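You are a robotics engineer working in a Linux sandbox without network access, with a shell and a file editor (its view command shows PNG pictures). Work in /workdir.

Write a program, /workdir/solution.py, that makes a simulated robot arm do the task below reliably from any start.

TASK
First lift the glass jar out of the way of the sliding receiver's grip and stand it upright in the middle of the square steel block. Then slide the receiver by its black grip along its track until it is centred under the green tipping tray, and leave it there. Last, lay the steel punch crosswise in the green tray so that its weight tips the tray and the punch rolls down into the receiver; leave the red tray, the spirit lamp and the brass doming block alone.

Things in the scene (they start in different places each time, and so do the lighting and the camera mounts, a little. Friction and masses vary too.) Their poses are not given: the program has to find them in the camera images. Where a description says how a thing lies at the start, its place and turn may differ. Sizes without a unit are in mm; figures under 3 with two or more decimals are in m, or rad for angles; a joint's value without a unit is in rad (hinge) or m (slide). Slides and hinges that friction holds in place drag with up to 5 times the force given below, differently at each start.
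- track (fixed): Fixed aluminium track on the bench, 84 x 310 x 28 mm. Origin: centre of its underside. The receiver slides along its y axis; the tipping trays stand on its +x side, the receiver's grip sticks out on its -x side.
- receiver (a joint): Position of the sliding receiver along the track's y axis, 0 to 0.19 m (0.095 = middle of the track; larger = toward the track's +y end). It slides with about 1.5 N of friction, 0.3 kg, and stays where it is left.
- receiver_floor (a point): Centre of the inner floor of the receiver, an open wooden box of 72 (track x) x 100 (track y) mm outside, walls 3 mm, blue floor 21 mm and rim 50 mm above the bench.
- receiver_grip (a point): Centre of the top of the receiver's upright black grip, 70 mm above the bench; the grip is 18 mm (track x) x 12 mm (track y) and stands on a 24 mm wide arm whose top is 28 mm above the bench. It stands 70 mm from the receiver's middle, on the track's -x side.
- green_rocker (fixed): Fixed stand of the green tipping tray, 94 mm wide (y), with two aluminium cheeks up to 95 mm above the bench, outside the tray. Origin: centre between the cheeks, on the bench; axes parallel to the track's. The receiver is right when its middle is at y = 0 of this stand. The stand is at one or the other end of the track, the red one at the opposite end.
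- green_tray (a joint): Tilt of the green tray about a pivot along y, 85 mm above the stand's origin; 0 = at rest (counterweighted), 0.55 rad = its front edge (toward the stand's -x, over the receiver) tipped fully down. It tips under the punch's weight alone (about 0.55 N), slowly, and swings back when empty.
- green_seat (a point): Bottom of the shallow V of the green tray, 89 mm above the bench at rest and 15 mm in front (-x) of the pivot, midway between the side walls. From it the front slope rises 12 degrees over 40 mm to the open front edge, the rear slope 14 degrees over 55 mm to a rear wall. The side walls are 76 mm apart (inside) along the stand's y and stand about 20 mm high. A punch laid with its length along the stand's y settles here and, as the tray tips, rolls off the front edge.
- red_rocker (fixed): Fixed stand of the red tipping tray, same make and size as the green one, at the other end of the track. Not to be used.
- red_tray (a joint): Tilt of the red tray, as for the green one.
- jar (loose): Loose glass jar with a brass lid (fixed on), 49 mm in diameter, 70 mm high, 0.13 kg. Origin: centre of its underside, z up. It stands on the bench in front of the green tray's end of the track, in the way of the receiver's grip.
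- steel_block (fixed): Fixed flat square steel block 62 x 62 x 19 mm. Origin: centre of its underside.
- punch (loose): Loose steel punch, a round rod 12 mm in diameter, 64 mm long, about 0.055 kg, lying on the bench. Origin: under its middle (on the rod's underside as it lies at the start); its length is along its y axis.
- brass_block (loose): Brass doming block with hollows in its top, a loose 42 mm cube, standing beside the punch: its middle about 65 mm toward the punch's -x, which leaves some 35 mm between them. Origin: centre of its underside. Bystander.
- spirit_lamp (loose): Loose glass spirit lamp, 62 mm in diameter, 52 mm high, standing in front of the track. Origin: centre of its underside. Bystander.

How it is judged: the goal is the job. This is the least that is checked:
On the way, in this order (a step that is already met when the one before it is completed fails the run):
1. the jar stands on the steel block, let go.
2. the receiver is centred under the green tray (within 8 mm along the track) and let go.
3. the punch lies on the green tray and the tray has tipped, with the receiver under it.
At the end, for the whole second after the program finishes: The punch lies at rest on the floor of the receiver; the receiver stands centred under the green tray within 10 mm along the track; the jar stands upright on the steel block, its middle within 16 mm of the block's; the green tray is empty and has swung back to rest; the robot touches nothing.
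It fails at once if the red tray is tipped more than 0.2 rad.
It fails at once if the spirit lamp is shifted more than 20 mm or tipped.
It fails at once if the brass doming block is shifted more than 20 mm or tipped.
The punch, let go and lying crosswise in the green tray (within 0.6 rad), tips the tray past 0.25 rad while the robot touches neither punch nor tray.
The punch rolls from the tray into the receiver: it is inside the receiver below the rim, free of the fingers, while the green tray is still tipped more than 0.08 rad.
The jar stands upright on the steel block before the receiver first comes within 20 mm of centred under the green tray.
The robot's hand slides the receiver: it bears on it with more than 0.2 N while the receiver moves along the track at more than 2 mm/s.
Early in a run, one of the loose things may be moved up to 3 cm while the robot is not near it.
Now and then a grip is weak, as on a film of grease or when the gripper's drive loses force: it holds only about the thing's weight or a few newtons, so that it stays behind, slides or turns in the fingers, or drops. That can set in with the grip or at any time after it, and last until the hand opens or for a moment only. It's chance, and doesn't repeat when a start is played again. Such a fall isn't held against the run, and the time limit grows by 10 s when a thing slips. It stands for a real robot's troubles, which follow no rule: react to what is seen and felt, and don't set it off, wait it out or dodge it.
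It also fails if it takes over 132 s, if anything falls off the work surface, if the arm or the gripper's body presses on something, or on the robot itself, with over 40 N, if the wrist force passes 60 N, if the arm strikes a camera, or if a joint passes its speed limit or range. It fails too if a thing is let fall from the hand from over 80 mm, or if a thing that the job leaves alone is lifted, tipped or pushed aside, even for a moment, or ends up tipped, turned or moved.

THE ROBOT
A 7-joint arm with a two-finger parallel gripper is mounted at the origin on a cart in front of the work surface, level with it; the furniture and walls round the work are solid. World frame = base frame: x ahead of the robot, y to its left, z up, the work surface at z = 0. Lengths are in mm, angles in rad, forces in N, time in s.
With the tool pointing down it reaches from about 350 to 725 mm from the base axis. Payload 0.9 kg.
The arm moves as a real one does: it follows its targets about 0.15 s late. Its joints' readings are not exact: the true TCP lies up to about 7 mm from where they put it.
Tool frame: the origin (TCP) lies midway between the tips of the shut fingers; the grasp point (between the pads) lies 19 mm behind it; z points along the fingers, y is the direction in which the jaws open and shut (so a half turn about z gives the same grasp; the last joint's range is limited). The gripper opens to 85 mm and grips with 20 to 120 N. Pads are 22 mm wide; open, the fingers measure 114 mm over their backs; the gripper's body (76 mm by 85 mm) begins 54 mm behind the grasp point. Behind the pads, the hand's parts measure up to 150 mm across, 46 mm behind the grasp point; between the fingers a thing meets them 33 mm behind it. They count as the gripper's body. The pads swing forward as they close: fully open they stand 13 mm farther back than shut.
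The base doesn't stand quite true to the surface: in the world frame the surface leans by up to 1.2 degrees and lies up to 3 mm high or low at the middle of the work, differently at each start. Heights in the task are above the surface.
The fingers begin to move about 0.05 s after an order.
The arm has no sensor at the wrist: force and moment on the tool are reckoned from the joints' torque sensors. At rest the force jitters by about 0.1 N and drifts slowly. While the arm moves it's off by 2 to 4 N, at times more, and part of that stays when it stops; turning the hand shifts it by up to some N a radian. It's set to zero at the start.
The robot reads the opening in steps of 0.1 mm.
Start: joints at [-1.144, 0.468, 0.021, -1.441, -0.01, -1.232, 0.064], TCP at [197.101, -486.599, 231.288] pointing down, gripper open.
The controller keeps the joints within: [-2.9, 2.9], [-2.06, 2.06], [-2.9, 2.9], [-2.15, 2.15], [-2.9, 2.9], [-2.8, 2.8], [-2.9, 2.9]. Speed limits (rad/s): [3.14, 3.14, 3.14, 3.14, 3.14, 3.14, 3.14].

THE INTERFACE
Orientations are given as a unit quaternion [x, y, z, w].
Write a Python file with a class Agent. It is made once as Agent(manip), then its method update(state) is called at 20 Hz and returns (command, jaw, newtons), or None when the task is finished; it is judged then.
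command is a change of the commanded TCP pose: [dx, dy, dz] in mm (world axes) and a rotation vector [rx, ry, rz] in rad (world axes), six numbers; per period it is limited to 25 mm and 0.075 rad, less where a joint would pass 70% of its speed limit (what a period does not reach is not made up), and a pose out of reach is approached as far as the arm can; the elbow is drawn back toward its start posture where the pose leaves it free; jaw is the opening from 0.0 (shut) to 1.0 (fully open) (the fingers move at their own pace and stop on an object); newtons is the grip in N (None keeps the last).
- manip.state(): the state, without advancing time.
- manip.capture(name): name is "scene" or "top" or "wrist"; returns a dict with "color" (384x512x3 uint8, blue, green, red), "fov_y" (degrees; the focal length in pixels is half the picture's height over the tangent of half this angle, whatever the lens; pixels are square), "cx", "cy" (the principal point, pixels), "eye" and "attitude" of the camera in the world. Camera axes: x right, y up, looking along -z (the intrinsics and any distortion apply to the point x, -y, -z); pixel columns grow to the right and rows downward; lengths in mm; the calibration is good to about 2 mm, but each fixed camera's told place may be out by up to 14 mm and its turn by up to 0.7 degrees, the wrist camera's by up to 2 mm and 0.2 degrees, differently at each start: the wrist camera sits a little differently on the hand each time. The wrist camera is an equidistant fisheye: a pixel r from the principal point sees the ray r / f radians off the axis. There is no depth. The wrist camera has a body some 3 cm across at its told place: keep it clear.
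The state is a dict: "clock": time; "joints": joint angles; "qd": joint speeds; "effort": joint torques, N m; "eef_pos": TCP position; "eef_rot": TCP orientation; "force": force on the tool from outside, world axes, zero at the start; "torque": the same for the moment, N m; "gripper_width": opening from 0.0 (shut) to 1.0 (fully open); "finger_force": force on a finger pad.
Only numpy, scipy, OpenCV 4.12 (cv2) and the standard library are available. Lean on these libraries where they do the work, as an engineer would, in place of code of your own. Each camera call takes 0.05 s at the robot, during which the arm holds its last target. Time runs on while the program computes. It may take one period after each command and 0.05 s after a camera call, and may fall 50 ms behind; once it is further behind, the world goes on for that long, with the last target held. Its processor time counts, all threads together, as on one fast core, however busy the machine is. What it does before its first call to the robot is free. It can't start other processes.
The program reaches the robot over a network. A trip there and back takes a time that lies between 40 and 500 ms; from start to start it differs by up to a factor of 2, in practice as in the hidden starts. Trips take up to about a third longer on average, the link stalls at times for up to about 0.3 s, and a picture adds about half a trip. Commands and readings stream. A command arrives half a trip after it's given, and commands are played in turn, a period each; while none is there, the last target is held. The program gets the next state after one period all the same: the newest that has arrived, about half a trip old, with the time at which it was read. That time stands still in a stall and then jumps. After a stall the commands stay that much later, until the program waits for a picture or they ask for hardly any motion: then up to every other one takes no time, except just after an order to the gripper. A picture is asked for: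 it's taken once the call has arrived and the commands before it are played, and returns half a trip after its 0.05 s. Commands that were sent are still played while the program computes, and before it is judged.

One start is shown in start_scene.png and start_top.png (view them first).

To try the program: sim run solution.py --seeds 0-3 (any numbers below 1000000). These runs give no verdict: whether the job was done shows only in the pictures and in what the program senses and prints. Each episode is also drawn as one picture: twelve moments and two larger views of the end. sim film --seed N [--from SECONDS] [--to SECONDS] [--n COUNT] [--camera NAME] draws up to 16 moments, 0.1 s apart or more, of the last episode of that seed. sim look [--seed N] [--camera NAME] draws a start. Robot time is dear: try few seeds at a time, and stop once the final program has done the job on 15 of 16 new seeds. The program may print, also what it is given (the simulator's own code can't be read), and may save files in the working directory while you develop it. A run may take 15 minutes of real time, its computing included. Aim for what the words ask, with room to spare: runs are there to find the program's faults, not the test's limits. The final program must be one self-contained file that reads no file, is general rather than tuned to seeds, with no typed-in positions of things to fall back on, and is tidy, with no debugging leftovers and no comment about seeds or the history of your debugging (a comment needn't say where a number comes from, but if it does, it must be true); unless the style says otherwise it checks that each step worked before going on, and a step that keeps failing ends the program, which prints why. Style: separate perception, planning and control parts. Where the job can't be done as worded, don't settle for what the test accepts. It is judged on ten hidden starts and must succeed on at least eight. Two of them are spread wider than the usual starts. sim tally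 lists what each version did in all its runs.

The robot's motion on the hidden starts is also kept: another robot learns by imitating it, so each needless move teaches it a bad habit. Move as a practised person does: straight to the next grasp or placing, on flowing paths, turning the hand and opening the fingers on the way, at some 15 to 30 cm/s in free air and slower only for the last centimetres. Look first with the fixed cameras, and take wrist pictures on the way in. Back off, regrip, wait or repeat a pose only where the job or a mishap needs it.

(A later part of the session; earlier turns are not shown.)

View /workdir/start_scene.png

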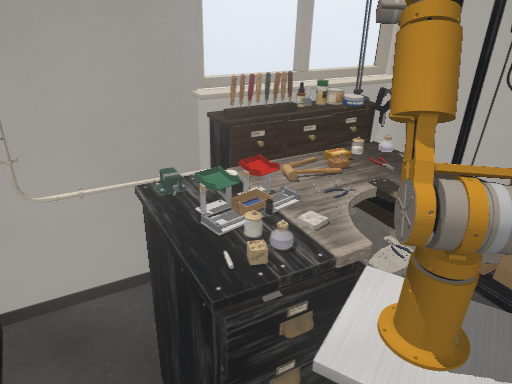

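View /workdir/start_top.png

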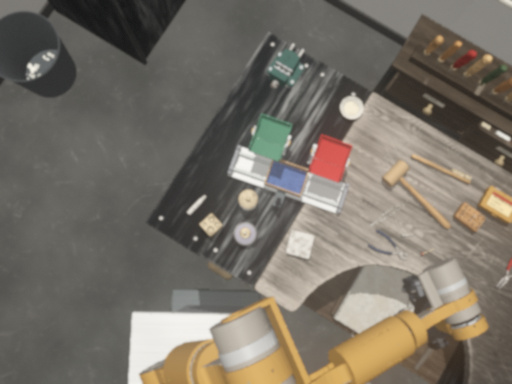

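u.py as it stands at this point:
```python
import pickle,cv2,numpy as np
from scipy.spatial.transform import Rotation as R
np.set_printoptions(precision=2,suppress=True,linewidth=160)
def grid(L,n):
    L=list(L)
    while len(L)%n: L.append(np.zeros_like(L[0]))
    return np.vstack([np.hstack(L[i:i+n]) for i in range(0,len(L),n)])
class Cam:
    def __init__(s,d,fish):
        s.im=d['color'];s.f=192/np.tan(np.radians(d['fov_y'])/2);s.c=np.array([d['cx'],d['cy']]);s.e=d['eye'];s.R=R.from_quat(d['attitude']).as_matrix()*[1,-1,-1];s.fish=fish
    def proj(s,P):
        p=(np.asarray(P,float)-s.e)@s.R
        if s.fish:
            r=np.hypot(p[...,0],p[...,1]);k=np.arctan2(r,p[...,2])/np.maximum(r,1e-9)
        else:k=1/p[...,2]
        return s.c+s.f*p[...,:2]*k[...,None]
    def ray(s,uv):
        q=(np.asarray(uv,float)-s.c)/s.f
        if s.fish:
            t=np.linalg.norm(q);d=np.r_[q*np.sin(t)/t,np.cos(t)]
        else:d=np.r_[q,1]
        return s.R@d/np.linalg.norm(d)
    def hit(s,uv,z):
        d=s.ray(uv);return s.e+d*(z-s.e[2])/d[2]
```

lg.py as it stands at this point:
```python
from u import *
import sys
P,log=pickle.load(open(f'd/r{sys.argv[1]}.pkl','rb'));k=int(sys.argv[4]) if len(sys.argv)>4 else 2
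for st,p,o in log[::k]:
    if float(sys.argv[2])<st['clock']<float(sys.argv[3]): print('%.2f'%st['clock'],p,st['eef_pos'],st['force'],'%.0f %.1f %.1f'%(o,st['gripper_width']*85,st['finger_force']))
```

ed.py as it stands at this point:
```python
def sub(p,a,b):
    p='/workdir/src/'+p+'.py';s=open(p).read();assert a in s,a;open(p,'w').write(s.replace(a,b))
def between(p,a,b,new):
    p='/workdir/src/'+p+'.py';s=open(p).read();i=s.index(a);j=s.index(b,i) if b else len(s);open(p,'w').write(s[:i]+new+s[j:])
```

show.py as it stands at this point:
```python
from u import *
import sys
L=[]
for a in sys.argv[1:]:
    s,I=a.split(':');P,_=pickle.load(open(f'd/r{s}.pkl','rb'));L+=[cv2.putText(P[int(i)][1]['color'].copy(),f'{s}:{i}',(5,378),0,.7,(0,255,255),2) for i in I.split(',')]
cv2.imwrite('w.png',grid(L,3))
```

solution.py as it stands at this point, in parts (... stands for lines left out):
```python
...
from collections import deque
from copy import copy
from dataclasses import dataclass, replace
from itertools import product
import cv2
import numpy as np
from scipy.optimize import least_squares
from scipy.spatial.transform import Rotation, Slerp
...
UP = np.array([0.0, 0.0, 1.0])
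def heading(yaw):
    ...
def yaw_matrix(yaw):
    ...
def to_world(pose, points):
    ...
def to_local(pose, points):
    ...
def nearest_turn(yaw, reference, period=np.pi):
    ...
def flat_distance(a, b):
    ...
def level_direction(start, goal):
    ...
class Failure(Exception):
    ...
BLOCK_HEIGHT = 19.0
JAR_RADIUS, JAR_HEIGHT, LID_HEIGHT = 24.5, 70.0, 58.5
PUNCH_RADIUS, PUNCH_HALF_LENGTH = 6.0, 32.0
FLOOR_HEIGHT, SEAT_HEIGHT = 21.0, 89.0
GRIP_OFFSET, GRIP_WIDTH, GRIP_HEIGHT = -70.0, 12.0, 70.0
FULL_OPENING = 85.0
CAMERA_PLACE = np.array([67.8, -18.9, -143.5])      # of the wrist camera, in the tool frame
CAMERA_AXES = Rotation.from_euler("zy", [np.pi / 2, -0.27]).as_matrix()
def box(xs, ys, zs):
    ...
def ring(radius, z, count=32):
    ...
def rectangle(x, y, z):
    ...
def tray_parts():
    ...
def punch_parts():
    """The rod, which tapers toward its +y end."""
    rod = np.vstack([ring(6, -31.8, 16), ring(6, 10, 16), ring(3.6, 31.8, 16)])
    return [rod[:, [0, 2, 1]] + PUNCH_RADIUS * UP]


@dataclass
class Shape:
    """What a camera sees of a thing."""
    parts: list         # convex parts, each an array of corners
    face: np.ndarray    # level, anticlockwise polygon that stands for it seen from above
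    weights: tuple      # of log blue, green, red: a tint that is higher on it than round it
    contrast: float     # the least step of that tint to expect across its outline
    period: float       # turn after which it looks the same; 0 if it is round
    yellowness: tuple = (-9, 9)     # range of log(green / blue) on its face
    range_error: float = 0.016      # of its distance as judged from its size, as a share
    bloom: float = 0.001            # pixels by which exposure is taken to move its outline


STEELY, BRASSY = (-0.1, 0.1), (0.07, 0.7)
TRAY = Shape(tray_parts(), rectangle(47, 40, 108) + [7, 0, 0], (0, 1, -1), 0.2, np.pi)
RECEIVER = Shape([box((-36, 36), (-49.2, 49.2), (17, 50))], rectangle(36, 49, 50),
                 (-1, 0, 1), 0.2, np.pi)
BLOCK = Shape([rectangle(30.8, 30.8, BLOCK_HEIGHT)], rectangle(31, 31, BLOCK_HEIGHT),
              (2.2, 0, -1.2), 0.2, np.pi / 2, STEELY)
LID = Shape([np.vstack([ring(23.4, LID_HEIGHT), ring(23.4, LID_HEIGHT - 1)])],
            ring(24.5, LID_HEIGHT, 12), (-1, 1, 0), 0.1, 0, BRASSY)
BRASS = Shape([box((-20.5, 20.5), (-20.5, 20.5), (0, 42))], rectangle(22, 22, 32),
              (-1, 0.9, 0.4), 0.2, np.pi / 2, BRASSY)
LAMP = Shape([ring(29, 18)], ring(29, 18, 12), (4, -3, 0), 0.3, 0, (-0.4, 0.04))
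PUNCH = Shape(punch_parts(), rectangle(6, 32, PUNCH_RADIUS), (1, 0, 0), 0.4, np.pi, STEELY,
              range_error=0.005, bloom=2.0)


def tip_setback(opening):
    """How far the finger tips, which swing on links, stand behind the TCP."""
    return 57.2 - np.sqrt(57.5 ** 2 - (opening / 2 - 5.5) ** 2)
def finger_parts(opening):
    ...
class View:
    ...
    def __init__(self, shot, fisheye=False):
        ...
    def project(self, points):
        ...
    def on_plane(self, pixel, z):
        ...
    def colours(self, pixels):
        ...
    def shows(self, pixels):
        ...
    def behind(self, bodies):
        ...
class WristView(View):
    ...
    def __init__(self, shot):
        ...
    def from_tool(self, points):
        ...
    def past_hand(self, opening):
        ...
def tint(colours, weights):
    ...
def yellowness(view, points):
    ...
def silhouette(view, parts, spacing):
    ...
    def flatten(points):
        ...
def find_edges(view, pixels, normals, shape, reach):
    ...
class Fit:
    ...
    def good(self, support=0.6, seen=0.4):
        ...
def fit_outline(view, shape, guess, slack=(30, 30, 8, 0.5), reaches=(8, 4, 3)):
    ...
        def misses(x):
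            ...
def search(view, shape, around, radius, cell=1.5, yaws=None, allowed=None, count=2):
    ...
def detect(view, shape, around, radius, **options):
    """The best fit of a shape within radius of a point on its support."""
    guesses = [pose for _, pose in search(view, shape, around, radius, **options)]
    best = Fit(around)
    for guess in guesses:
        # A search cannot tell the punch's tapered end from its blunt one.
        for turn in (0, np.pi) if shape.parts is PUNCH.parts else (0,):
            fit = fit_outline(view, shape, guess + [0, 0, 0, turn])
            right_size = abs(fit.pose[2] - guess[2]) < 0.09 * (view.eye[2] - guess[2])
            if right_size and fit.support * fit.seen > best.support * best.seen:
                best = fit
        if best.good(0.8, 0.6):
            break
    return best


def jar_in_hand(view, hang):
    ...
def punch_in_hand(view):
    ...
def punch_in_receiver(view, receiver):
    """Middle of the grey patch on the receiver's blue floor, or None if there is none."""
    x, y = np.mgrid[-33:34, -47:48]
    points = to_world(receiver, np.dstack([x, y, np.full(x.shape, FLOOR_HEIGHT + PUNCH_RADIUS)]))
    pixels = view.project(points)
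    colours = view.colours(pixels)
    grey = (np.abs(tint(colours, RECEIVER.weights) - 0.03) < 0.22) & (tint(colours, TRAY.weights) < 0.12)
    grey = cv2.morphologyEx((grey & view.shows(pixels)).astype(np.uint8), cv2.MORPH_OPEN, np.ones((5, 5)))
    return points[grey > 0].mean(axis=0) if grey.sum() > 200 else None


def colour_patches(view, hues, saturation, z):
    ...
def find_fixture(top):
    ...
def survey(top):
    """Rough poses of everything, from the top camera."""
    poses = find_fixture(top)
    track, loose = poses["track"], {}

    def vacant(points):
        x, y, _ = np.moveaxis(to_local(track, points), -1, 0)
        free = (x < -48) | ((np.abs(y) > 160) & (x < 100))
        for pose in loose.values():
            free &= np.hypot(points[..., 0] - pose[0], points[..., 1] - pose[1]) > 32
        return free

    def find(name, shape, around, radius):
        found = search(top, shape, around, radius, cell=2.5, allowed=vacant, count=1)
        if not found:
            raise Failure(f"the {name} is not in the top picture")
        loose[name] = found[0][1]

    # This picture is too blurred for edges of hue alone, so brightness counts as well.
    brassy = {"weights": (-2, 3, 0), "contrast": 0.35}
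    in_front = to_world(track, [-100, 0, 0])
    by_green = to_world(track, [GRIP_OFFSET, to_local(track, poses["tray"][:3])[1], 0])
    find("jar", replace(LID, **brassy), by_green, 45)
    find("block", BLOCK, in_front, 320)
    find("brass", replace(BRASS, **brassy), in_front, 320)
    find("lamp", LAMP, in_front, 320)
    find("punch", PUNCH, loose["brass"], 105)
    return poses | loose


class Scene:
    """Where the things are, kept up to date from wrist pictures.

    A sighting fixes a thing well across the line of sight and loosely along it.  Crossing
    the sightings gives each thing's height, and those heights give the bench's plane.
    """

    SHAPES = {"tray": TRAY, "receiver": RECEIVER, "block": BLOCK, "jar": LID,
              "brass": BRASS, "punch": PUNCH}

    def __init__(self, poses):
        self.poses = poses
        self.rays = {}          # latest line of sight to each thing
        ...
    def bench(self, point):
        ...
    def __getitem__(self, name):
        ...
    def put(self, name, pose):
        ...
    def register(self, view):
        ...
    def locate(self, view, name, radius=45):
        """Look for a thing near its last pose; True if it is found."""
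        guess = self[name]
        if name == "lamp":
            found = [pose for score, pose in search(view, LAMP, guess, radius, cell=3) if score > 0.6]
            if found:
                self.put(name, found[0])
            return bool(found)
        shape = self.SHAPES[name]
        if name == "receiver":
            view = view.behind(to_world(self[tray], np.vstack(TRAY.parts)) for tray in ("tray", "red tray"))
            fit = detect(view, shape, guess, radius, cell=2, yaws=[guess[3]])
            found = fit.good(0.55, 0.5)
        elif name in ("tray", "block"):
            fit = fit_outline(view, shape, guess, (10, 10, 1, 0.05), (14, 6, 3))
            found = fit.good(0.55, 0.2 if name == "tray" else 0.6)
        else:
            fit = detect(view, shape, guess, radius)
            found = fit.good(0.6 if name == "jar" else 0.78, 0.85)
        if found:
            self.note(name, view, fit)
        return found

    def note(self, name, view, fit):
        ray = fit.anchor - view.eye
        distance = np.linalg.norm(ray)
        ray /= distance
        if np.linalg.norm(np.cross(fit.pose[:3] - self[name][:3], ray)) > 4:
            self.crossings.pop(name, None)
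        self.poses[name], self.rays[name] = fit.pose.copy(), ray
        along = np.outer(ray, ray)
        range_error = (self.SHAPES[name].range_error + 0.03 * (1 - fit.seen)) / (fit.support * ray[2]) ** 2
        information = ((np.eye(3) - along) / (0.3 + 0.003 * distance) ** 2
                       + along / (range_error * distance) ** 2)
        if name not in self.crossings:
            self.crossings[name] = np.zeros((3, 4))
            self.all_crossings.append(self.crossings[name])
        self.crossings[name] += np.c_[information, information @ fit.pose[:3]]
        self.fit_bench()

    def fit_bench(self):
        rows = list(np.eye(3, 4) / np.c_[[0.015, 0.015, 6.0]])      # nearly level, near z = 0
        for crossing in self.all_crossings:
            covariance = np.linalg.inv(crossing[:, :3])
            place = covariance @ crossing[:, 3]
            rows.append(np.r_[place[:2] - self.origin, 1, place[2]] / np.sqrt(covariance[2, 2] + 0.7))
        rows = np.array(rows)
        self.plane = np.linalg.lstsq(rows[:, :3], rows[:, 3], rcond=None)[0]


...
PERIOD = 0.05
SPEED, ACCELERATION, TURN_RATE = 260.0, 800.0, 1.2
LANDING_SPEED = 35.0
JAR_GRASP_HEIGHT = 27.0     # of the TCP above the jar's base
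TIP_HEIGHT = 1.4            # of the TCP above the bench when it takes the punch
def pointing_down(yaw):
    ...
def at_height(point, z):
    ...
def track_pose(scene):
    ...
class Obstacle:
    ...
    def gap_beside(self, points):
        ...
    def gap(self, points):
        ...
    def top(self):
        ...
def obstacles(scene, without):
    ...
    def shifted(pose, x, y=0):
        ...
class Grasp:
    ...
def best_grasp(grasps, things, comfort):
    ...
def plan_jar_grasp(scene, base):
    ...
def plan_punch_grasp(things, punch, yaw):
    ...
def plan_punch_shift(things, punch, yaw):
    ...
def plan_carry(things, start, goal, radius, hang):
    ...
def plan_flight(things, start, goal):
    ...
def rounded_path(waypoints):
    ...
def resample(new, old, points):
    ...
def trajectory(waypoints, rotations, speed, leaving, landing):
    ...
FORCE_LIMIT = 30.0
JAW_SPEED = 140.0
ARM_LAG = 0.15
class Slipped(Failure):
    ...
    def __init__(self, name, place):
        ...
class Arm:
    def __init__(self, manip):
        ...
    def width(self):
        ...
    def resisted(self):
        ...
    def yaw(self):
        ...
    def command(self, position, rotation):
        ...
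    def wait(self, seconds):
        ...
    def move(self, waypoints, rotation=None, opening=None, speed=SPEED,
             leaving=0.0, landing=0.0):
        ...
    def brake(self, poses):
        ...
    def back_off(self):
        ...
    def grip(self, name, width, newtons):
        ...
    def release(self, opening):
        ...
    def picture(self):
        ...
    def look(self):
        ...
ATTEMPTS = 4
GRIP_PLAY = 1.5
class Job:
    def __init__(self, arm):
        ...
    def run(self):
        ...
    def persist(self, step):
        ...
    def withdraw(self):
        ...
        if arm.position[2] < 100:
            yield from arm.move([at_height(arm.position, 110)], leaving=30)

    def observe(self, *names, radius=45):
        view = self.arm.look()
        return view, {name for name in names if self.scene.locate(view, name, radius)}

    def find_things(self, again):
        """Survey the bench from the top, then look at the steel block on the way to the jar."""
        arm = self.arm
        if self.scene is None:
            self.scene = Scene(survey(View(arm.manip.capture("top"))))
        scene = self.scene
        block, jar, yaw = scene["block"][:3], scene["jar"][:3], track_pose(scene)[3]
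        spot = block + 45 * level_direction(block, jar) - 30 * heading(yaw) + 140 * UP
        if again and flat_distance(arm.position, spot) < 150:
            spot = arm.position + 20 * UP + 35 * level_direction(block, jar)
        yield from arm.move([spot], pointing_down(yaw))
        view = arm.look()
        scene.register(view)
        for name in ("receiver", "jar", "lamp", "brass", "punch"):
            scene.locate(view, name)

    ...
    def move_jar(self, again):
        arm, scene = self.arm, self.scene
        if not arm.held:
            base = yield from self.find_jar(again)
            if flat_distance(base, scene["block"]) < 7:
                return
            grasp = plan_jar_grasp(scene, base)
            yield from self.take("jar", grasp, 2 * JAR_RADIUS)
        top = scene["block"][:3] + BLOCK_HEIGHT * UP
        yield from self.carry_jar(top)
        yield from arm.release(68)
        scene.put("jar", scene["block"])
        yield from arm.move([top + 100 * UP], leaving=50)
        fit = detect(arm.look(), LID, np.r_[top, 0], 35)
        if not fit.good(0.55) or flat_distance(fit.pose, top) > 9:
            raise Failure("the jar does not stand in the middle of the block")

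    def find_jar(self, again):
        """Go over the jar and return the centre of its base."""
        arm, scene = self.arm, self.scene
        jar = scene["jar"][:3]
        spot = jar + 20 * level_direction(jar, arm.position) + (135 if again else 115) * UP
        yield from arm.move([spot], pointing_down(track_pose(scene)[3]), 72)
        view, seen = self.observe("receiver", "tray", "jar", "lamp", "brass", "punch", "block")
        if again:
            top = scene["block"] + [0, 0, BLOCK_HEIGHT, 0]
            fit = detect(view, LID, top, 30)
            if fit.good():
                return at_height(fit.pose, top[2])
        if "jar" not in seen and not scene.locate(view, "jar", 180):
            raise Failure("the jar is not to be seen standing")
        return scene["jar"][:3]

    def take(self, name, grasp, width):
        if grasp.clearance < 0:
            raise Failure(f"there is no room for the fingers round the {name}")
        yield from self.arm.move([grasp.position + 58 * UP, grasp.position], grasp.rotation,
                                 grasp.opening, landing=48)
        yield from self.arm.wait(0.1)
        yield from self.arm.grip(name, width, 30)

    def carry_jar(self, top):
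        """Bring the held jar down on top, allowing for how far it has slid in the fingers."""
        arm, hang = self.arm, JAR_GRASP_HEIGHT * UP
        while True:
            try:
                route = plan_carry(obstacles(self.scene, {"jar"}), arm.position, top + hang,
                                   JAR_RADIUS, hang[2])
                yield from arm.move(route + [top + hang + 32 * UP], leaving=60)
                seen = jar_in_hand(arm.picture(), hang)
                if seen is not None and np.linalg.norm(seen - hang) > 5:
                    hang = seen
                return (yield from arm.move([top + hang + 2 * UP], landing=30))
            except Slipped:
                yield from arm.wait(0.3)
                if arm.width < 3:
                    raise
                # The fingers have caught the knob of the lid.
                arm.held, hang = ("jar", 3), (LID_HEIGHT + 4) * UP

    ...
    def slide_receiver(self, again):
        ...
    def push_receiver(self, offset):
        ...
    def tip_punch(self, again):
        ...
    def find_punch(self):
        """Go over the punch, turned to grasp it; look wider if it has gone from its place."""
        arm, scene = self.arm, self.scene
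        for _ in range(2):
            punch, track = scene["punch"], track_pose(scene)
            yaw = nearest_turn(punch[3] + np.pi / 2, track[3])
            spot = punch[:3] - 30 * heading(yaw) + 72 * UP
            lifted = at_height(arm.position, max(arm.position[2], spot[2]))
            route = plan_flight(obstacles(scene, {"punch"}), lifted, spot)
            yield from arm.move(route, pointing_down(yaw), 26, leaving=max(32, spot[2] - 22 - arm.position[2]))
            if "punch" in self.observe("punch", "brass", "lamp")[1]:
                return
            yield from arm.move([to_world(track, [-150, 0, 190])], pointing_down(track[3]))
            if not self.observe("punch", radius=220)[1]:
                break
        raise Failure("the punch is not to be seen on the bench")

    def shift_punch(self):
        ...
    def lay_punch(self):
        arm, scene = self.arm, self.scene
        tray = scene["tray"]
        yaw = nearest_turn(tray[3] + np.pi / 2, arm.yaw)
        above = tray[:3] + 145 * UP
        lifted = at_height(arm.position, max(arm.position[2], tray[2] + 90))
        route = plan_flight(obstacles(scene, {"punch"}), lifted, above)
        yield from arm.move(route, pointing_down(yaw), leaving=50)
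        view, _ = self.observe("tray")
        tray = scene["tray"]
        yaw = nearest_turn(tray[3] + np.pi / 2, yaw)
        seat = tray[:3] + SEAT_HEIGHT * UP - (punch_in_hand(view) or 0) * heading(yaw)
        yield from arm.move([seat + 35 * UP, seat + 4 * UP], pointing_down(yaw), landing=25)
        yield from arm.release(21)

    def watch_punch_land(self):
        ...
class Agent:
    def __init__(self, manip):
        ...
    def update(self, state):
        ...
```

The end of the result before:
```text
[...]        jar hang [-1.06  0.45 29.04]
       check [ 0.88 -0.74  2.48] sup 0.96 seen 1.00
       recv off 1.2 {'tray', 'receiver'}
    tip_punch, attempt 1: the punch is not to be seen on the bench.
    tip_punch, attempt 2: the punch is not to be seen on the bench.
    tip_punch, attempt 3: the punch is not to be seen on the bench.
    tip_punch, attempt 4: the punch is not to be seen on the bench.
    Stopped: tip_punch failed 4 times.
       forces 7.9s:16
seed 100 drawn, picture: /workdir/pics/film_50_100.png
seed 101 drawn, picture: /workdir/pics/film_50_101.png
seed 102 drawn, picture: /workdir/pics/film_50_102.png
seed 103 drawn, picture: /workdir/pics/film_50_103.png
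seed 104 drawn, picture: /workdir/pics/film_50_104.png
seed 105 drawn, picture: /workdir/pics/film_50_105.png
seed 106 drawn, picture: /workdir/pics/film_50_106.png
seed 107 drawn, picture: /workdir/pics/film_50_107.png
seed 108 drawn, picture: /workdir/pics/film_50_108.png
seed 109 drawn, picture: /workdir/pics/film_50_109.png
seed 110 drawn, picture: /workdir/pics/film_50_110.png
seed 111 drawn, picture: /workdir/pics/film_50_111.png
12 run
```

```bash
cd /workdir; python3 show.py 108:0,2,5 111:0,1,2,8,9 101:3 109:3; cat > t3.py <<'E'
from u import *
import glob
for f in sorted(glob.glob('src/[a-e]_*')): exec(open(f).read())
for s in (108,111):
    P,_=pickle.load(open(f'd/r{s}.pkl','rb'));S=survey(View(P[0][1]));print(S);sc=Scene(S)
    v=WristView(P[1][1]).past_hand(85)
    print(search(v,BLOCK,sc['block'],55),detect(v,BLOCK,sc['block'],55))
    if s==108:
        sc.register(v);v=WristView(P[2][1]).past_hand(72);sc.locate(v,'receiver');print(sc['receiver'],sc['tray'],fit_outline(v,TRAY,sc['tray'],(10,10,1,.05),(14,6,3)),fit_outline(v,TRAY,sc['tray'],(10,10,1,.05),(30,14,6,3)))
E
python3 t3.py
```

View /workdir/w.png

```text
{'track': array([ 584.94, -248.  ,    0.  ,   -0.52]), 'receiver': array([ 577.97, -260.3 ,    0.  ,   -0.52]), 'tray': array([ 678.05, -207.04,    0.  ,   -0.52]), 'red tray': array([ 597.58, -348.93,    0.  ,   -0.52]), 'jar': array([ 536.78, -145.03,    0.  ,    0.  ]), 'block': array([ 312.95, -336.18,    0.  ,    0.12]), 'brass': array([415.45, -16.18,   0.  ,   0.24]), 'lamp': array([ 405.45, -191.18,    0.  ,    0.  ]), 'punch': array([480.45,   1.32,   0.  ,   0.36])}
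[(0.8881440758705139, array([ 314.45, -321.18,    0.  ,    0.  ])), (0.39811640977859497, array([ 327.95, -321.18,    0.  ,    1.56]))] Fit(pose=array([ 312.75, -321.15,   -4.98,    0.06]), seen=np.float64(1.0), support=np.float64(0.9186991869918699), anchor=array([ 312.36, -321.63,   14.02]))
[ 569.25 -243.84   -3.11   -0.46] [ 678.35 -191.95   -2.81   -0.52] Fit(pose=array([ 661.73, -199.18,   -0.92,   -0.59]), seen=np.float64(0.35148514851485146), support=np.float64(0.22535211267605634), anchor=array([ 628.71, -181.22,  105.8 ])) Fit(pose=array([ 661.87, -197.18,  -14.27,   -0.47]), seen=np.float64(0.3910891089108911), support=np.float64(0.6582278481012658), anchor=array([ 625.57, -183.47,   86.09]))
{'track': array([ 542.1 , -225.33,    0.  ,   -0.5 ]), 'receiver': array([ 541.24, -226.9 ,    0.  ,   -0.5 ]), 'tray': array([ 633.19, -185.78,    0.  ,   -0.5 ]), 'red tray': array([ 558.68, -323.25,    0.  ,   -0.5 ]), 'jar': array([ 492.82, -118.24,    0.  ,    0.  ]), 'block': array([ 344.18, -277.68,    0.  ,    0.12]), 'brass': array([464.18,  22.32,   0.  ,   0.  ]), 'lamp': array([ 384.18, -180.18,    0.  ,    0.  ]), 'punch': array([459.18, -42.68,   0.  ,   1.44])}
[] Fit(pose=array([ 344.18, -277.68,    0.  ,    0.12]), seen=0.0, support=0.0, anchor=None)
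```

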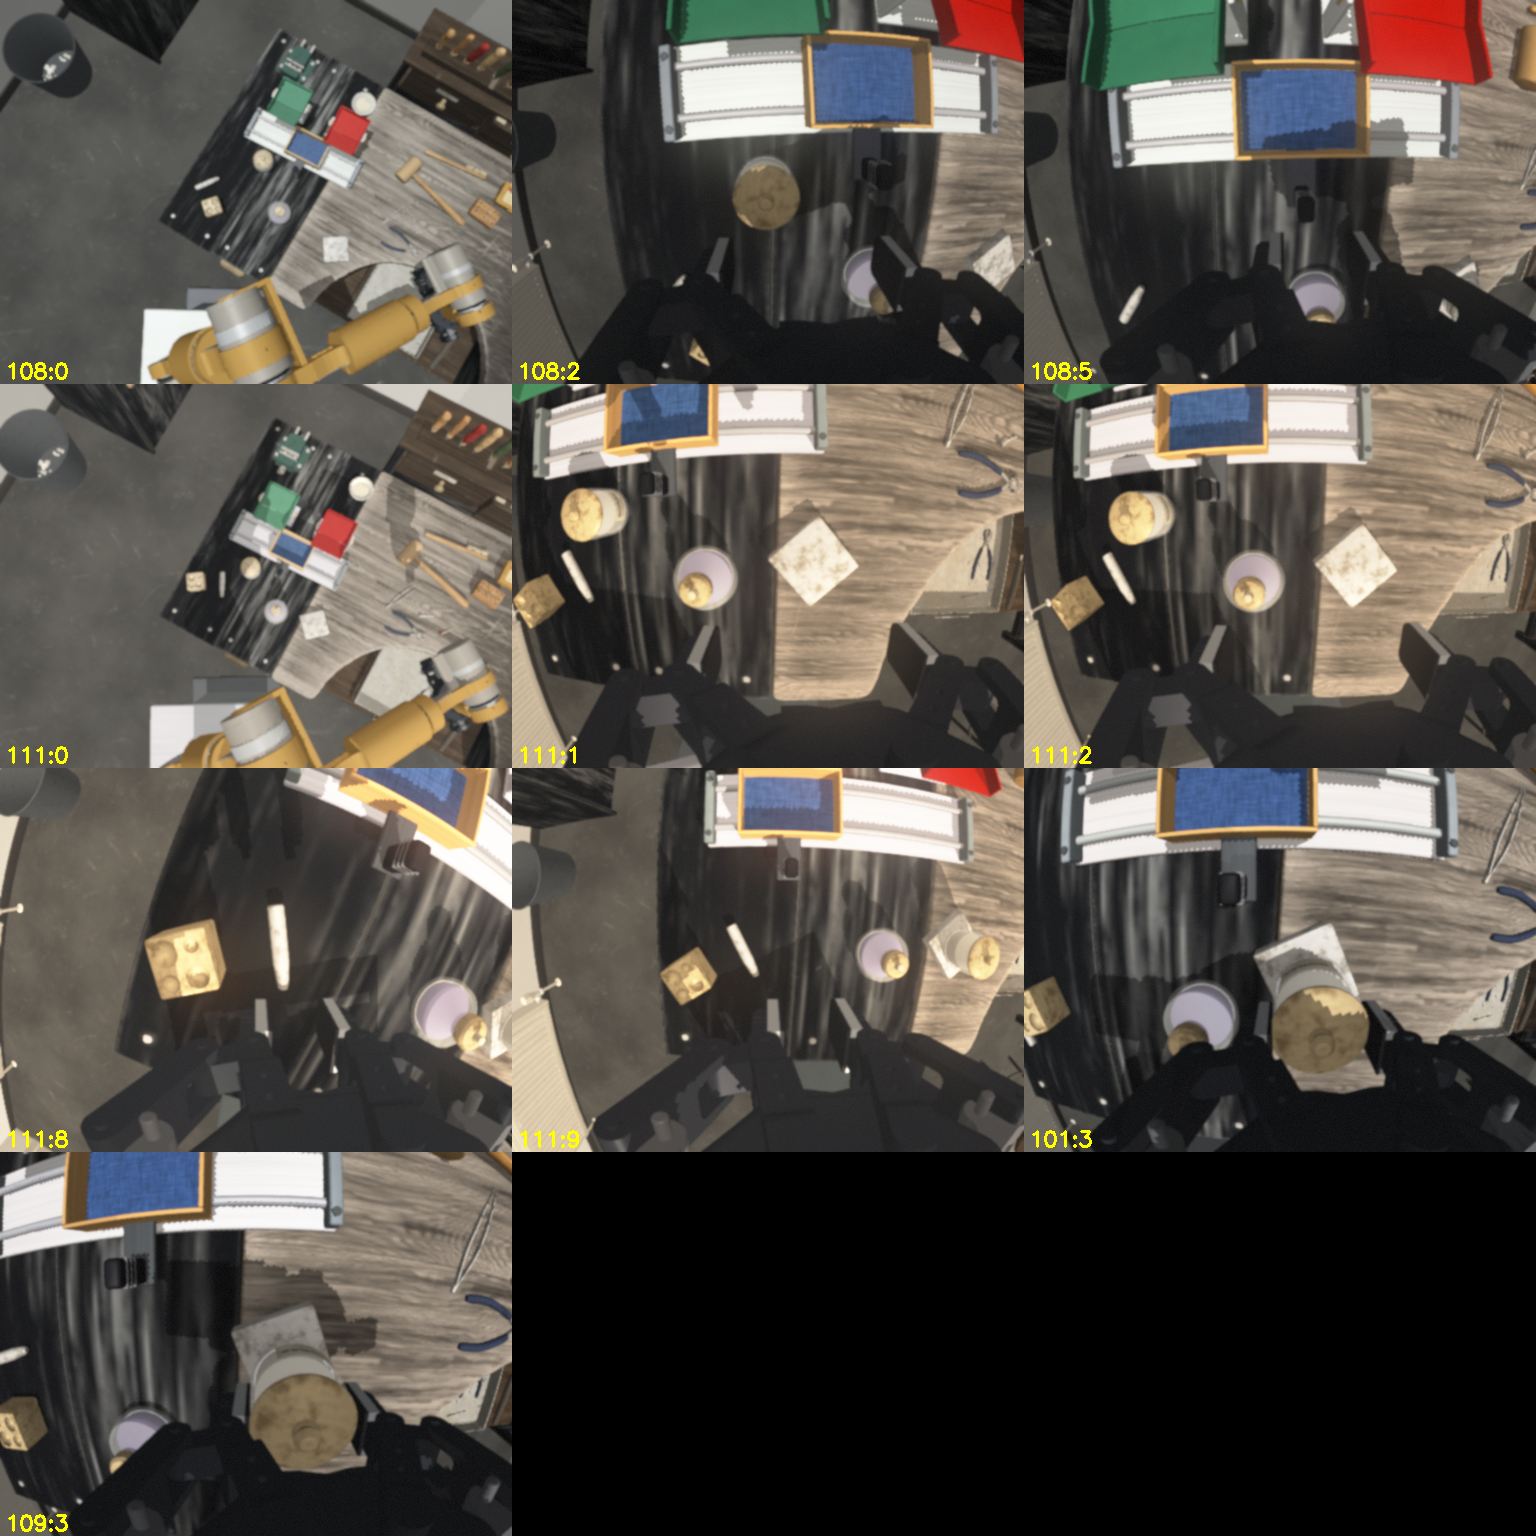

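```bash
cd /workdir; cat > t4.py <<'E'
from u import *
import glob
for f in sorted(glob.glob('src/[a-e]_*')): exec(open(f).read())
BLOCK.yellowness=PUNCH.yellowness=(-1,1)
for s in [3,4,6,7,8,9,10,13]+list(range(100,112)):
    P,log=pickle.load(open(f'd/r{s}.pkl','rb'))
    if s==111: del P[2:4]
    S=survey(View(P[0][1]));sc=Scene(S)
    v=WristView(P[1][1]).past_hand(85);sc.register(v)
    x,y=np.mgrid[-25:26:2,-25:26:2];c=v.colours(v.project(to_world(sc['block'],np.dstack([x,y,0*x+19])))).reshape(-1,3)
    o=f"{s} blk {np.median(c,0)} {np.median(tint(c,(-1,1,0))):.2f} {np.median(tint(c,(-1,0,1))):.2f}"
    z={}
    for n in ("receiver","jar","lamp","brass","punch"):
        if sc.locate(v,n): z[n]=[sc.poses[n][2]]
    v=WristView(P[2][1]).past_hand(72)
    for n in ("receiver","tray","jar","lamp","brass","punch","block"):
        if sc.locate(v,n): z.setdefault(n,[]).append(sc.poses[n][2])
    zs={n[:3]:round(np.linalg.solve(c[:,:3],c[:,3])[2].item(),1) for n,c in sc.crossings.items()}
    tz=min(l[0]['eef_pos'][2] for l in log if l[0]['clock']<P[3][2]['clock'])
    h=jar_in_hand(WristView(P[3][1]),27*UP)
    v=WristView(P[6][1]).past_hand(26);f=detect(v,PUNCH,np.r_[v.on_plane((282,165),0),0],25);c=v.colours(v.project(to_world(f.pose,[[0,y,12] for y in range(-25,25)]))[None])[0]
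    print(o,f"pun {np.median(tint(c,(-1,1,0))):.2f} {np.median(tint(c,(-1,0,1))):.2f} | inhand z {tz-h[2]:.1f} plane {sc['jar'][2]:.1f} jarfits",np.array(z['jar']).round(1),zs)
E
python3 t4.py; python3 lg.py 101 5.9 7.6
```

```text
3 blk [123.66 131.35 136.4 ] 0.06 0.09 pun 0.04 0.05 | inhand z -5.0 plane -2.6 jarfits [ 0.3 -2.1] {'blo': -6.2, 'jar': -2.3, 'bra': -5.2, 'rec': -7.6, 'tra': -0.2}
4 blk [196.99 210.64 220.82] 0.06 0.10 pun 0.03 0.05 | inhand z -1.4 plane -0.4 jarfits [-0.4  0.7] {'blo': 0.7, 'rec': -4.0, 'jar': 0.0, 'pun': 3.1, 'tra': -4.5}
6 blk [234.54 240.65 244.06] 0.02 0.04 pun 0.00 0.00 | inhand z -1.1 plane 0.3 jarfits [-0.9  3.8] {'blo': 1.6, 'jar': 0.7, 'rec': -5.0, 'tra': -1.1}
7 blk [187.57 198.92 210.66] 0.05 0.09 pun 0.02 0.03 | inhand z -0.4 plane -0.4 jarfits [2.3 1.7] {'blo': -4.5, 'rec': -6.2, 'jar': 0.1, 'bra': 1.4, 'pun': 2.4, 'tra': 0.5}
8 blk [119.61 136.38 152.07] 0.12 0.22 pun 0.11 0.21 | inhand z -3.0 plane -4.2 jarfits [-1.2 -1.6] {'blo': -1.8, 'rec': -9.0, 'jar': -2.7, 'bra': -2.3, 'pun': -4.7, 'tra': -2.5}
9 blk [226.33 235.37 241.83] 0.04 0.06 pun 0.01 0.01 | inhand z -5.3 plane -3.7 jarfits [-3.3 -2.2] {'blo': -1.6, 'rec': -5.0, 'jar': -2.5, 'bra': -2.3, 'tra': -2.9, 'pun': -1.2}
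10 blk [215.13 232.2  241.17] 0.07 0.11 pun 0.01 0.01 | inhand z -3.8 plane -5.1 jarfits [0.6 0.7] {'blo': 1.0, 'rec': -8.3, 'jar': -3.7, 'pun': -6.0, 'tra': -5.1}
13 blk [204.38 215.91 222.2 ] 0.04 0.07 pun 0.00 0.00 | inhand z -1.5 plane -2.8 jarfits [0.5 0.5] {'blo': -0.2, 'rec': -4.3, 'jar': -0.2, 'tra': -3.1, 'pun': -6.0}
100 blk [213.37 228.98 238.27] 0.07 0.10 pun 0.09 0.14 | inhand z -5.5 plane -3.4 jarfits [-5.1 -0.9] {'blo': -1.9, 'rec': -7.9, 'jar': -4.4, 'pun': 0.1, 'tra': -6.1}
101 blk [220.69 228.87 233.97] 0.03 0.05 pun 0.00 0.00 | inhand z -8.6 plane -0.6 jarfits [-1.4 -0.5] {'blo': -4.7, 'rec': -3.6, 'jar': -2.8, 'bra': -3.7, 'pun': 10.0, 'tra': -0.2}
102 blk [227.13 235.09 241.07] 0.03 0.06 pun 0.03 0.05 | inhand z -7.0 plane -6.6 jarfits [-3.1 -4. ] {'blo': -7.4, 'rec': -7.5, 'jar': -5.1, 'bra': -3.3, 'pun': -7.4, 'tra': -6.8}
103 blk [138.8  144.85 147.46] 0.04 0.06 pun 0.00 0.00 | inhand z -5.3 plane -3.2 jarfits [-5.5 -3.8] {'blo': -7.3, 'rec': -10.0, 'jar': -5.2, 'bra': -3.5, 'pun': 6.3, 'tra': -3.4}
104 blk [236.26 242.61 246.21] 0.03 0.04 pun 0.04 0.07 | inhand z -4.2 plane -4.4 jarfits [-2.9 -1.6] {'blo': -3.9, 'rec': -7.4, 'jar': -3.2, 'pun': -4.2, 'tra': -5.6}
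105 blk [136.44 142.3  148.73] 0.04 0.08 pun 0.02 0.03 | inhand z 0.1 plane -0.9 jarfits [1.9 2.7] {'blo': 1.8, 'rec': -3.6, 'jar': 1.4, 'bra': 1.9, 'pun': -2.9, 'tra': 1.1}
106 blk [245.3  249.04 252.  ] 0.01 0.03 pun 0.02 0.04 | inhand z -2.7 plane -1.3 jarfits [ 5.3 -1.1] {'blo': -6.1, 'jar': -1.9, 'pun': 2.3, 'rec': -7.6, 'tra': 0.3}
107 blk [209.09 219.29 225.38] 0.05 0.07 pun 0.00 0.00 | inhand z -5.6 plane -5.3 jarfits [-1.2] {'blo': -5.6, 'rec': -3.2, 'tra': -5.7, 'jar': -1.2, 'pun': -8.0}
108 blk [147.45 158.05 165.11] 0.07 0.10 pun 0.02 0.02 | inhand z -1.6 plane 0.2 jarfits [4.3 1.3] {'blo': -5.0, 'jar': 1.0, 'bra': 0.1, 'rec': -4.7}
109 blk [120.57 127.34 131.95] 0.05 0.08 pun 0.03 0.05 | inhand z -0.3 plane -5.4 jarfits [-2.5  1.3] {'blo': 2.5, 'rec': -1.6, 'bra': -1.1, 'pun': -16.2, 'tra': -13.9, 'jar': 1.3}
110 blk [224.16 235.36 242.84] 0.05 0.08 pun 0.00 0.00 | inhand z -2.2 plane -1.8 jarfits [ 8.3 -0.3] {'rec': -1.0, 'jar': -0.6, 'bra': -1.0, 'pun': -6.2, 'tra': -1.8, 'blo': 29.1}
111 blk [211.47 232.48 243.94] 0.09 0.14 pun 0.04 0.05 | inhand z -0.7 plane 0.4 jarfits [6.5 0.9] {'blo': 0.8, 'rec': -1.2, 'jar': -0.7, 'bra': 0.7, 'pun': 3.0, 'tra': 0.3}
5.97 [ 481.32 -183.74   35.92] [ 481.35 -184.21   27.35] [-2.9 -0.8  1.3] 0 54.8 0.0
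6.08 [ 481.32 -183.74   51.92] [ 480.9  -184.     27.04] [-3.02 -0.61  1.31] 0 49.2 0.0
6.17 [ 481.32 -183.74   73.31] [ 480.76 -184.08   27.16] [-4.8   0.83 16.9 ] 0 46.4 29.6
6.28 [ 480.19 -184.71   91.08] [ 480.71 -184.05   27.27] [-2.62 -1.26  4.75] 0 46.4 30.1
6.37 [ 474.71 -189.49  102.89] [ 480.54 -183.89   27.32] [-2.97 -1.19  0.77] 0 46.2 30.7
6.44 [ 464.72 -198.17  108.61] [ 479.47 -183.31   27.98] [-2.28 -1.2  -1.61] 0 46.2 30.9
6.58 [ 450.12 -210.88  109.24] [ 479.14 -183.21   41.16] [-2.29 -0.21 -2.29] 0 46.2 30.9
6.67 [ 431.26 -227.29  109.24] [ 480.19 -183.65   59.61] [-2.22 -0.39 -1.6 ] 0 46.2 30.9
6.75 [ 411.94 -244.1   109.24] [ 480.57 -183.88   74.04] [-1.42 -0.3  -1.41] 0 46.2 30.9
6.88 [ 396.12 -257.86  108.09] [ 478.22 -185.33   93.51] [-1.65  0.03 -2.25] 0 46.2 30.9
6.97 [ 386.78 -265.98  102.42] [ 472.65 -192.65  104.16] [-0.5   1.02 -0.81] 0 46.2 30.9
7.05 [ 383.72 -268.65   92.38] [ 464.32 -201.02  108.1 ] [-0.92  0.08 -0.8 ] 0 46.2 30.9
7.15 [ 383.72 -268.65   80.85] [ 447.36 -214.21  109.5 ] [-2.36 -0.46 -0.36] 0 47.2 9.7
7.26 [ 383.72 -268.65   75.72] [ 427.59 -231.59  109.88] [-2.56 -0.06 -1.51] 0 45.4 32.9
7.37 [ 383.72 -268.65   75.17] [ 408.47 -248.44  109.59] [-3.61  0.51 -0.55] 0 45.4 32.9
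```

```bash
cd /workdir; python3 - <<'E'
from ed import *
sub('b_shapes',"(-0.1, 0.1), (0.07, 0.7)","(-0.16, 0.2), (0.06, 0.8)")
sub('b_shapes',"(-0.4, 0.04)","(-0.4, 0.07)")
sub('b_shapes',"RECEIVER = Shape([box((-36, 36), (-49.2, 49.2)","# Against the bright track the receiver's outline looks a little smaller than it is.\nRECEIVER = Shape([box((-35.5, 35.5), (-48.6, 48.6)")
sub('b_shapes',"(1, 0, 0), 0.4, np.pi","(1.8, 0, -0.8), 0.35, np.pi")
sub('b_shapes',"range_error: float = 0.016      # of its distance as judged from its size, as a share","range_error: float = 2.5        # of its distance as judged from its size, at 200 mm")
sub('b_shapes',"range_error=0.005","range_error=0.9")
sub('d_scene',"- 0.03) < 0.22)","- 0.06) < 0.28)")
between('d_scene','''        if name == "receiver":
            view =''',"    def note(",'''        if name == "receiver":
            view = view.behind(to_world(self[tray], np.vstack(TRAY.parts)) for tray in self.TRAYS)
        yaws = [guess[3]] if name in ("receiver", "tray", "block") else None
        fit = detect(view, self.SHAPES[name], guess, radius, yaws=yaws)
        if not fit.good(*self.LEAST_FIT[name]):
            return False
        self.note(name, view, fit)
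        if name == "receiver" and "tray" not in self.rays:
            # Until the trays have been seen from near, they keep their rough offset from it.
            for tray in self.TRAYS:
                self.put(tray, np.r_[to_world(self[name], to_local(guess, self[tray][:3])), fit.pose[3]])
        return True

''')
sub('d_scene',"        shape = self.SHAPES[name]\n","")
sub('d_scene','''"punch": PUNCH}
''','''"punch": PUNCH}
    LEAST_FIT = {"tray": (0.55, 0.2), "receiver": (0.55, 0.5), "block": (0.8, 0.85),
                 "jar": (0.6, 0.85), "brass": (0.78, 0.85), "punch": (0.78, 0.85)}
    TRAYS = ("tray", "red tray")
''')
sub('d_scene',"range_error = (self.SHAPES[name].range_error + 0.03 * (1 - fit.seen)) / (fit.support * ray[2]) ** 2","range_error = ((self.SHAPES[name].range_error + 8 * (1 - fit.seen))\n                       * (distance / 200 / (fit.support * ray[2])) ** 2)")
sub('d_scene','''((np.eye(3) - along) / (0.3 + 0.003 * distance) ** 2
                       + along / (range_error * distance) ** 2)''',"(np.eye(3) - along) / (0.3 + 0.003 * distance) ** 2 + along / range_error ** 2")
sub('d_scene',"self.plane = np.linalg.lstsq(rows[:, :3], rows[:, 3], rcond=None)[0]",'''self.plane = least_squares(lambda plane: rows @ np.r_[plane, -1], self.plane,
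                                   loss="soft_l1", x_scale=[0.01, 0.01, 1], ftol=1e-4).x''')
sub('d_scene','''            fit = fit_outline(view, shape, guess + [0, 0, 0, turn])
''','''            fit = fit_outline(view, shape, guess + [0, 0, 0, turn],
                              reaches=(16, 8, 4, 3) if shape is TRAY else (8, 4, 3))
''')
between('g_job',"    def find_jar","    def carry_jar",'''    def find_jar(self):
        """Go over the jar and return the centre of its base."""
        arm, scene = self.arm, self.scene
        jar = scene["jar"][:3]
        spot = jar + 20 * level_direction(jar, arm.position) + 115 * UP
        yield from arm.move([spot], pointing_down(track_pose(scene)[3]), 72)
        _, seen = self.observe("receiver", "tray", "jar", "lamp", "brass", "punch", "block")
        if "jar" not in seen:
            raise Failure("the jar is not where it was seen")
        return scene["jar"][:3]

    def find_stray_jar(self):
        """After a mishap, look for the jar from higher up, on the block and all over the bench."""
        arm, scene = self.arm, self.scene
        track, top = track_pose(scene), scene["block"] + [0, 0, BLOCK_HEIGHT, 0]
        for back, height in ((15, 130), (110, 190)):
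            spot = scene["jar"][:3] - back * heading(track[3]) + height * UP
            yield from self.fly(spot, {"jar"}, pointing_down(track[3]), 72)
            view, _ = self.observe("receiver", "lamp", "brass")
            fit = detect(view, LID, top, 30)
            if fit.good(0.6, 0.7):
                scene.put("jar", fit.pose)
                return at_height(fit.pose, top[2])
            if scene.locate(view, "jar", 180):
                return scene["jar"][:3]
        raise Failure("the jar is nowhere to be seen upright; it has fallen over or rolled away")

    def take(self, name, grasp, width):
        arm = self.arm
        if grasp.clearance < -1:
            raise Failure(f"there is no room for the fingers round the {name}")
        route = plan_flight(obstacles(self.scene, {name}), arm.position, grasp.position + 58 * UP)
        yield from arm.move(route[1:] + [grasp.position], grasp.rotation, grasp.opening, landing=48)
        yield from arm.wait(0.1)
        yield from arm.grip(name, width, 30)

''')
sub('g_job',"base = yield from self.find_jar(again)","base = yield from (self.find_stray_jar() if again else self.find_jar())")
sub('g_job','''    def find_things''','''    def fly(self, spot, ignored, rotation, opening=None, clear_at=0.0):
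        """Go to a spot over the things in the way, first rising straight to the height clear_at."""
        arm = self.arm
        rise = max(0, clear_at - arm.position[2])
        route = plan_flight(obstacles(self.scene, ignored), arm.position + rise * UP, spot)
        yield from arm.move(route, rotation, opening, leaving=min(2 * rise, 50))

    def find_things''')
between('g_job',"            lifted = at_height(arm.position, max(arm.position[2], spot",'''            if "punch" in''','''            yield from self.fly(spot, {"punch"}, pointing_down(yaw), 26, clear_at=spot[2])
''')
between('g_job',"        above = tray[:3] + 145",'''        view, _ = self.observe("tray")''','''        yield from self.fly(tray[:3] + 145 * UP, {"punch"}, pointing_down(yaw), clear_at=tray[2] + 85)
''')
sub('g_job','self.observe("tray")','self.observe("tray", radius=12)')
sub('g_job','''                if seen is not None and np.linalg.norm(seen - hang) > 5:
                    hang = seen
''','''                if seen is not None:
                    hang = at_height(seen, max(seen[2], JAR_GRASP_HEIGHT))
''')
sub('g_job',"top + hang + 2 * UP","top + hang + 1.2 * UP")
sub('g_job','''            yield from arm.move([to_world(track, [-150, 0, 190])], pointing_down(track[3]))
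''','''            yield from self.fly(to_world(track, [-170, 0, 190]), {"punch"}, pointing_down(track[3]))
''')
E
python3 - <<'E'
s=open('t4.py').read().replace("BLOCK.yellowness=PUNCH.yellowness=(-1,1)","").replace('''print(o,f"pun {np.median(tint(c,(-1,1,0))):.2f} {np.median(tint(c,(-1,0,1))):.2f} |''','''print(s,to_local(track_pose(sc),sc['tray'][:3])[:1],'%.3f'%(sc['tray'][3]-sc['receiver'][3]),f"sup {f.support:.2f} pz {f.pose[2]:.1f} blk {sc['block'][2]:.1f}''')
exec(s)
E
```

```text
3 [59.7] -0.006 sup 1.00 pz -4.5 blk -3.0 inhand z -5.0 plane -2.4 jarfits [ 0.3 -1.9] {'blo': -6.2, 'jar': -2.3, 'bra': -5.1, 'rec': -4.9, 'tra': -0.0}
4 [58.88] -0.005 sup 1.00 pz -0.7 blk -2.1 inhand z -1.4 plane -0.7 jarfits [-0.4  0.5] {'blo': -1.5, 'rec': -3.7, 'jar': 0.1, 'pun': 3.4, 'tra': -4.6}
6 [61.6] -0.010 sup 1.00 pz 0.1 blk 0.9 inhand z -1.1 plane 0.8 jarfits [-1.   3.8] {'blo': 1.6, 'jar': 1.1, 'rec': -2.2, 'tra': -0.9}
7 [61.07] -0.000 sup 1.00 pz 1.3 blk -2.8 inhand z -0.4 plane 0.2 jarfits [2.3 1.8] {'blo': -4.5, 'rec': -6.1, 'jar': 0.3, 'bra': 1.5, 'pun': 3.1, 'tra': 1.0}
8 [61.26] -0.002 sup 1.00 pz -1.6 blk -3.4 inhand z -3.0 plane -3.4 jarfits [-1.1 -1.4] {'blo': -2.2, 'rec': -9.0, 'jar': -2.5, 'bra': -2.2, 'pun': -3.5, 'tra': -2.4}
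9 [61.32] -0.004 sup 1.00 pz -1.5 blk -2.0 inhand z -5.3 plane -2.2 jarfits [-3.2 -2.1] {'blo': -1.6, 'rec': -2.5, 'jar': -2.4, 'bra': -2.3, 'tra': -2.9, 'pun': -1.0}
10 [61.89] -0.008 sup 1.00 pz -1.6 blk -3.4 inhand z -3.8 plane -4.0 jarfits [0.3 0.7] {'blo': 1.0, 'rec': -8.1, 'jar': -2.9, 'pun': -5.9, 'tra': -4.4}
13 [61.58] -0.001 sup 0.99 pz -1.4 blk -0.5 inhand z -1.5 plane -2.3 jarfits [0.5 0.5] {'blo': -0.0, 'rec': -4.0, 'jar': -0.2, 'tra': -2.3, 'pun': -6.1}
100 [61.47] 0.002 sup 0.98 pz -1.0 blk -1.3 inhand z -5.5 plane -2.7 jarfits [-5.2 -1. ] {'blo': -2.5, 'jar': -4.1, 'pun': -0.1, 'rec': -4.6, 'tra': -6.1}
101 [60.39] -0.001 sup 1.00 pz -6.5 blk -2.5 inhand z -8.6 plane -1.6 jarfits [-1.4 -0.6] {'blo': -4.9, 'rec': -2.9, 'jar': -2.4, 'bra': -3.7, 'pun': 10.0, 'tra': 0.4}
102 [61.28] -0.008 sup 0.99 pz -3.5 blk -6.5 inhand z -7.0 plane -6.1 jarfits [-3.4 -4. ] {'blo': -7.3, 'rec': -7.1, 'jar': -5.0, 'bra': -3.3, 'pun': -6.6, 'tra': -6.7}
103 [60.47] -0.013 sup 0.99 pz -4.6 blk -7.3 inhand z -5.3 plane -4.7 jarfits [-5.5 -3.9] {'blo': -9.3, 'rec': -9.8, 'jar': -5.2, 'bra': -3.5, 'pun': 6.0, 'tra': -3.3}
104 [61.63] 0.002 sup 0.99 pz -2.7 blk -5.1 inhand z -4.2 plane -4.1 jarfits [-2.9 -1.6] {'blo': -4.6, 'rec': -7.3, 'jar': -3.0, 'pun': -4.1, 'tra': -5.4}
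105 [61.7] -0.006 sup 0.99 pz -1.7 blk 1.1 inhand z 0.1 plane -0.2 jarfits [1.7 2.7] {'blo': 1.9, 'rec': -3.1, 'jar': 1.6, 'bra': 1.9, 'pun': -1.9, 'tra': 1.2}
106 [60.22] -0.011 sup 1.00 pz -2.3 blk -3.2 inhand z -2.7 plane -1.6 jarfits [ 5.3 -1.1] {'blo': -6.1, 'jar': -1.9, 'pun': 2.3, 'rec': -4.9, 'tra': 0.7}
107 [61.87] -0.008 sup 0.99 pz -4.9 blk -2.8 inhand z -5.6 plane -4.6 jarfits [-1.2] {'blo': -5.6, 'rec': -3.2, 'tra': -5.7, 'jar': -1.2, 'pun': -7.9}
108 [58.36] -0.008 sup 0.20 pz -3.5 blk -1.3 inhand z -1.6 plane 0.4 jarfits [4.3 1.3] {'blo': -5.0, 'jar': 1.0, 'bra': 0.1, 'rec': -1.9, 'tra': -0.9}
109 [58.52] -0.009 sup 0.99 pz -2.1 blk -0.2 inhand z -0.3 plane -0.8 jarfits [-2.5  1.3] {'blo': 1.9, 'rec': -1.6, 'jar': 0.5, 'bra': -1.0, 'pun': -16.1, 'tra': -0.8}
110 [57.94] 0.012 sup 0.99 pz -0.4 blk -2.9 inhand z -2.2 plane -1.7 jarfits [ 8.3 -0.2] {'blo': -4.1, 'rec': -0.9, 'jar': -0.7, 'bra': -1.0, 'tra': -1.7, 'pun': -7.9}
111 [60.53] -0.011 sup 1.00 pz -3.3 blk -0.8 inhand z -0.7 plane -0.4 jarfits [6.4 0.9] {'blo': -0.4, 'rec': -1.9, 'jar': -0.6, 'bra': 0.6, 'pun': 3.1, 'tra': 0.3}
```

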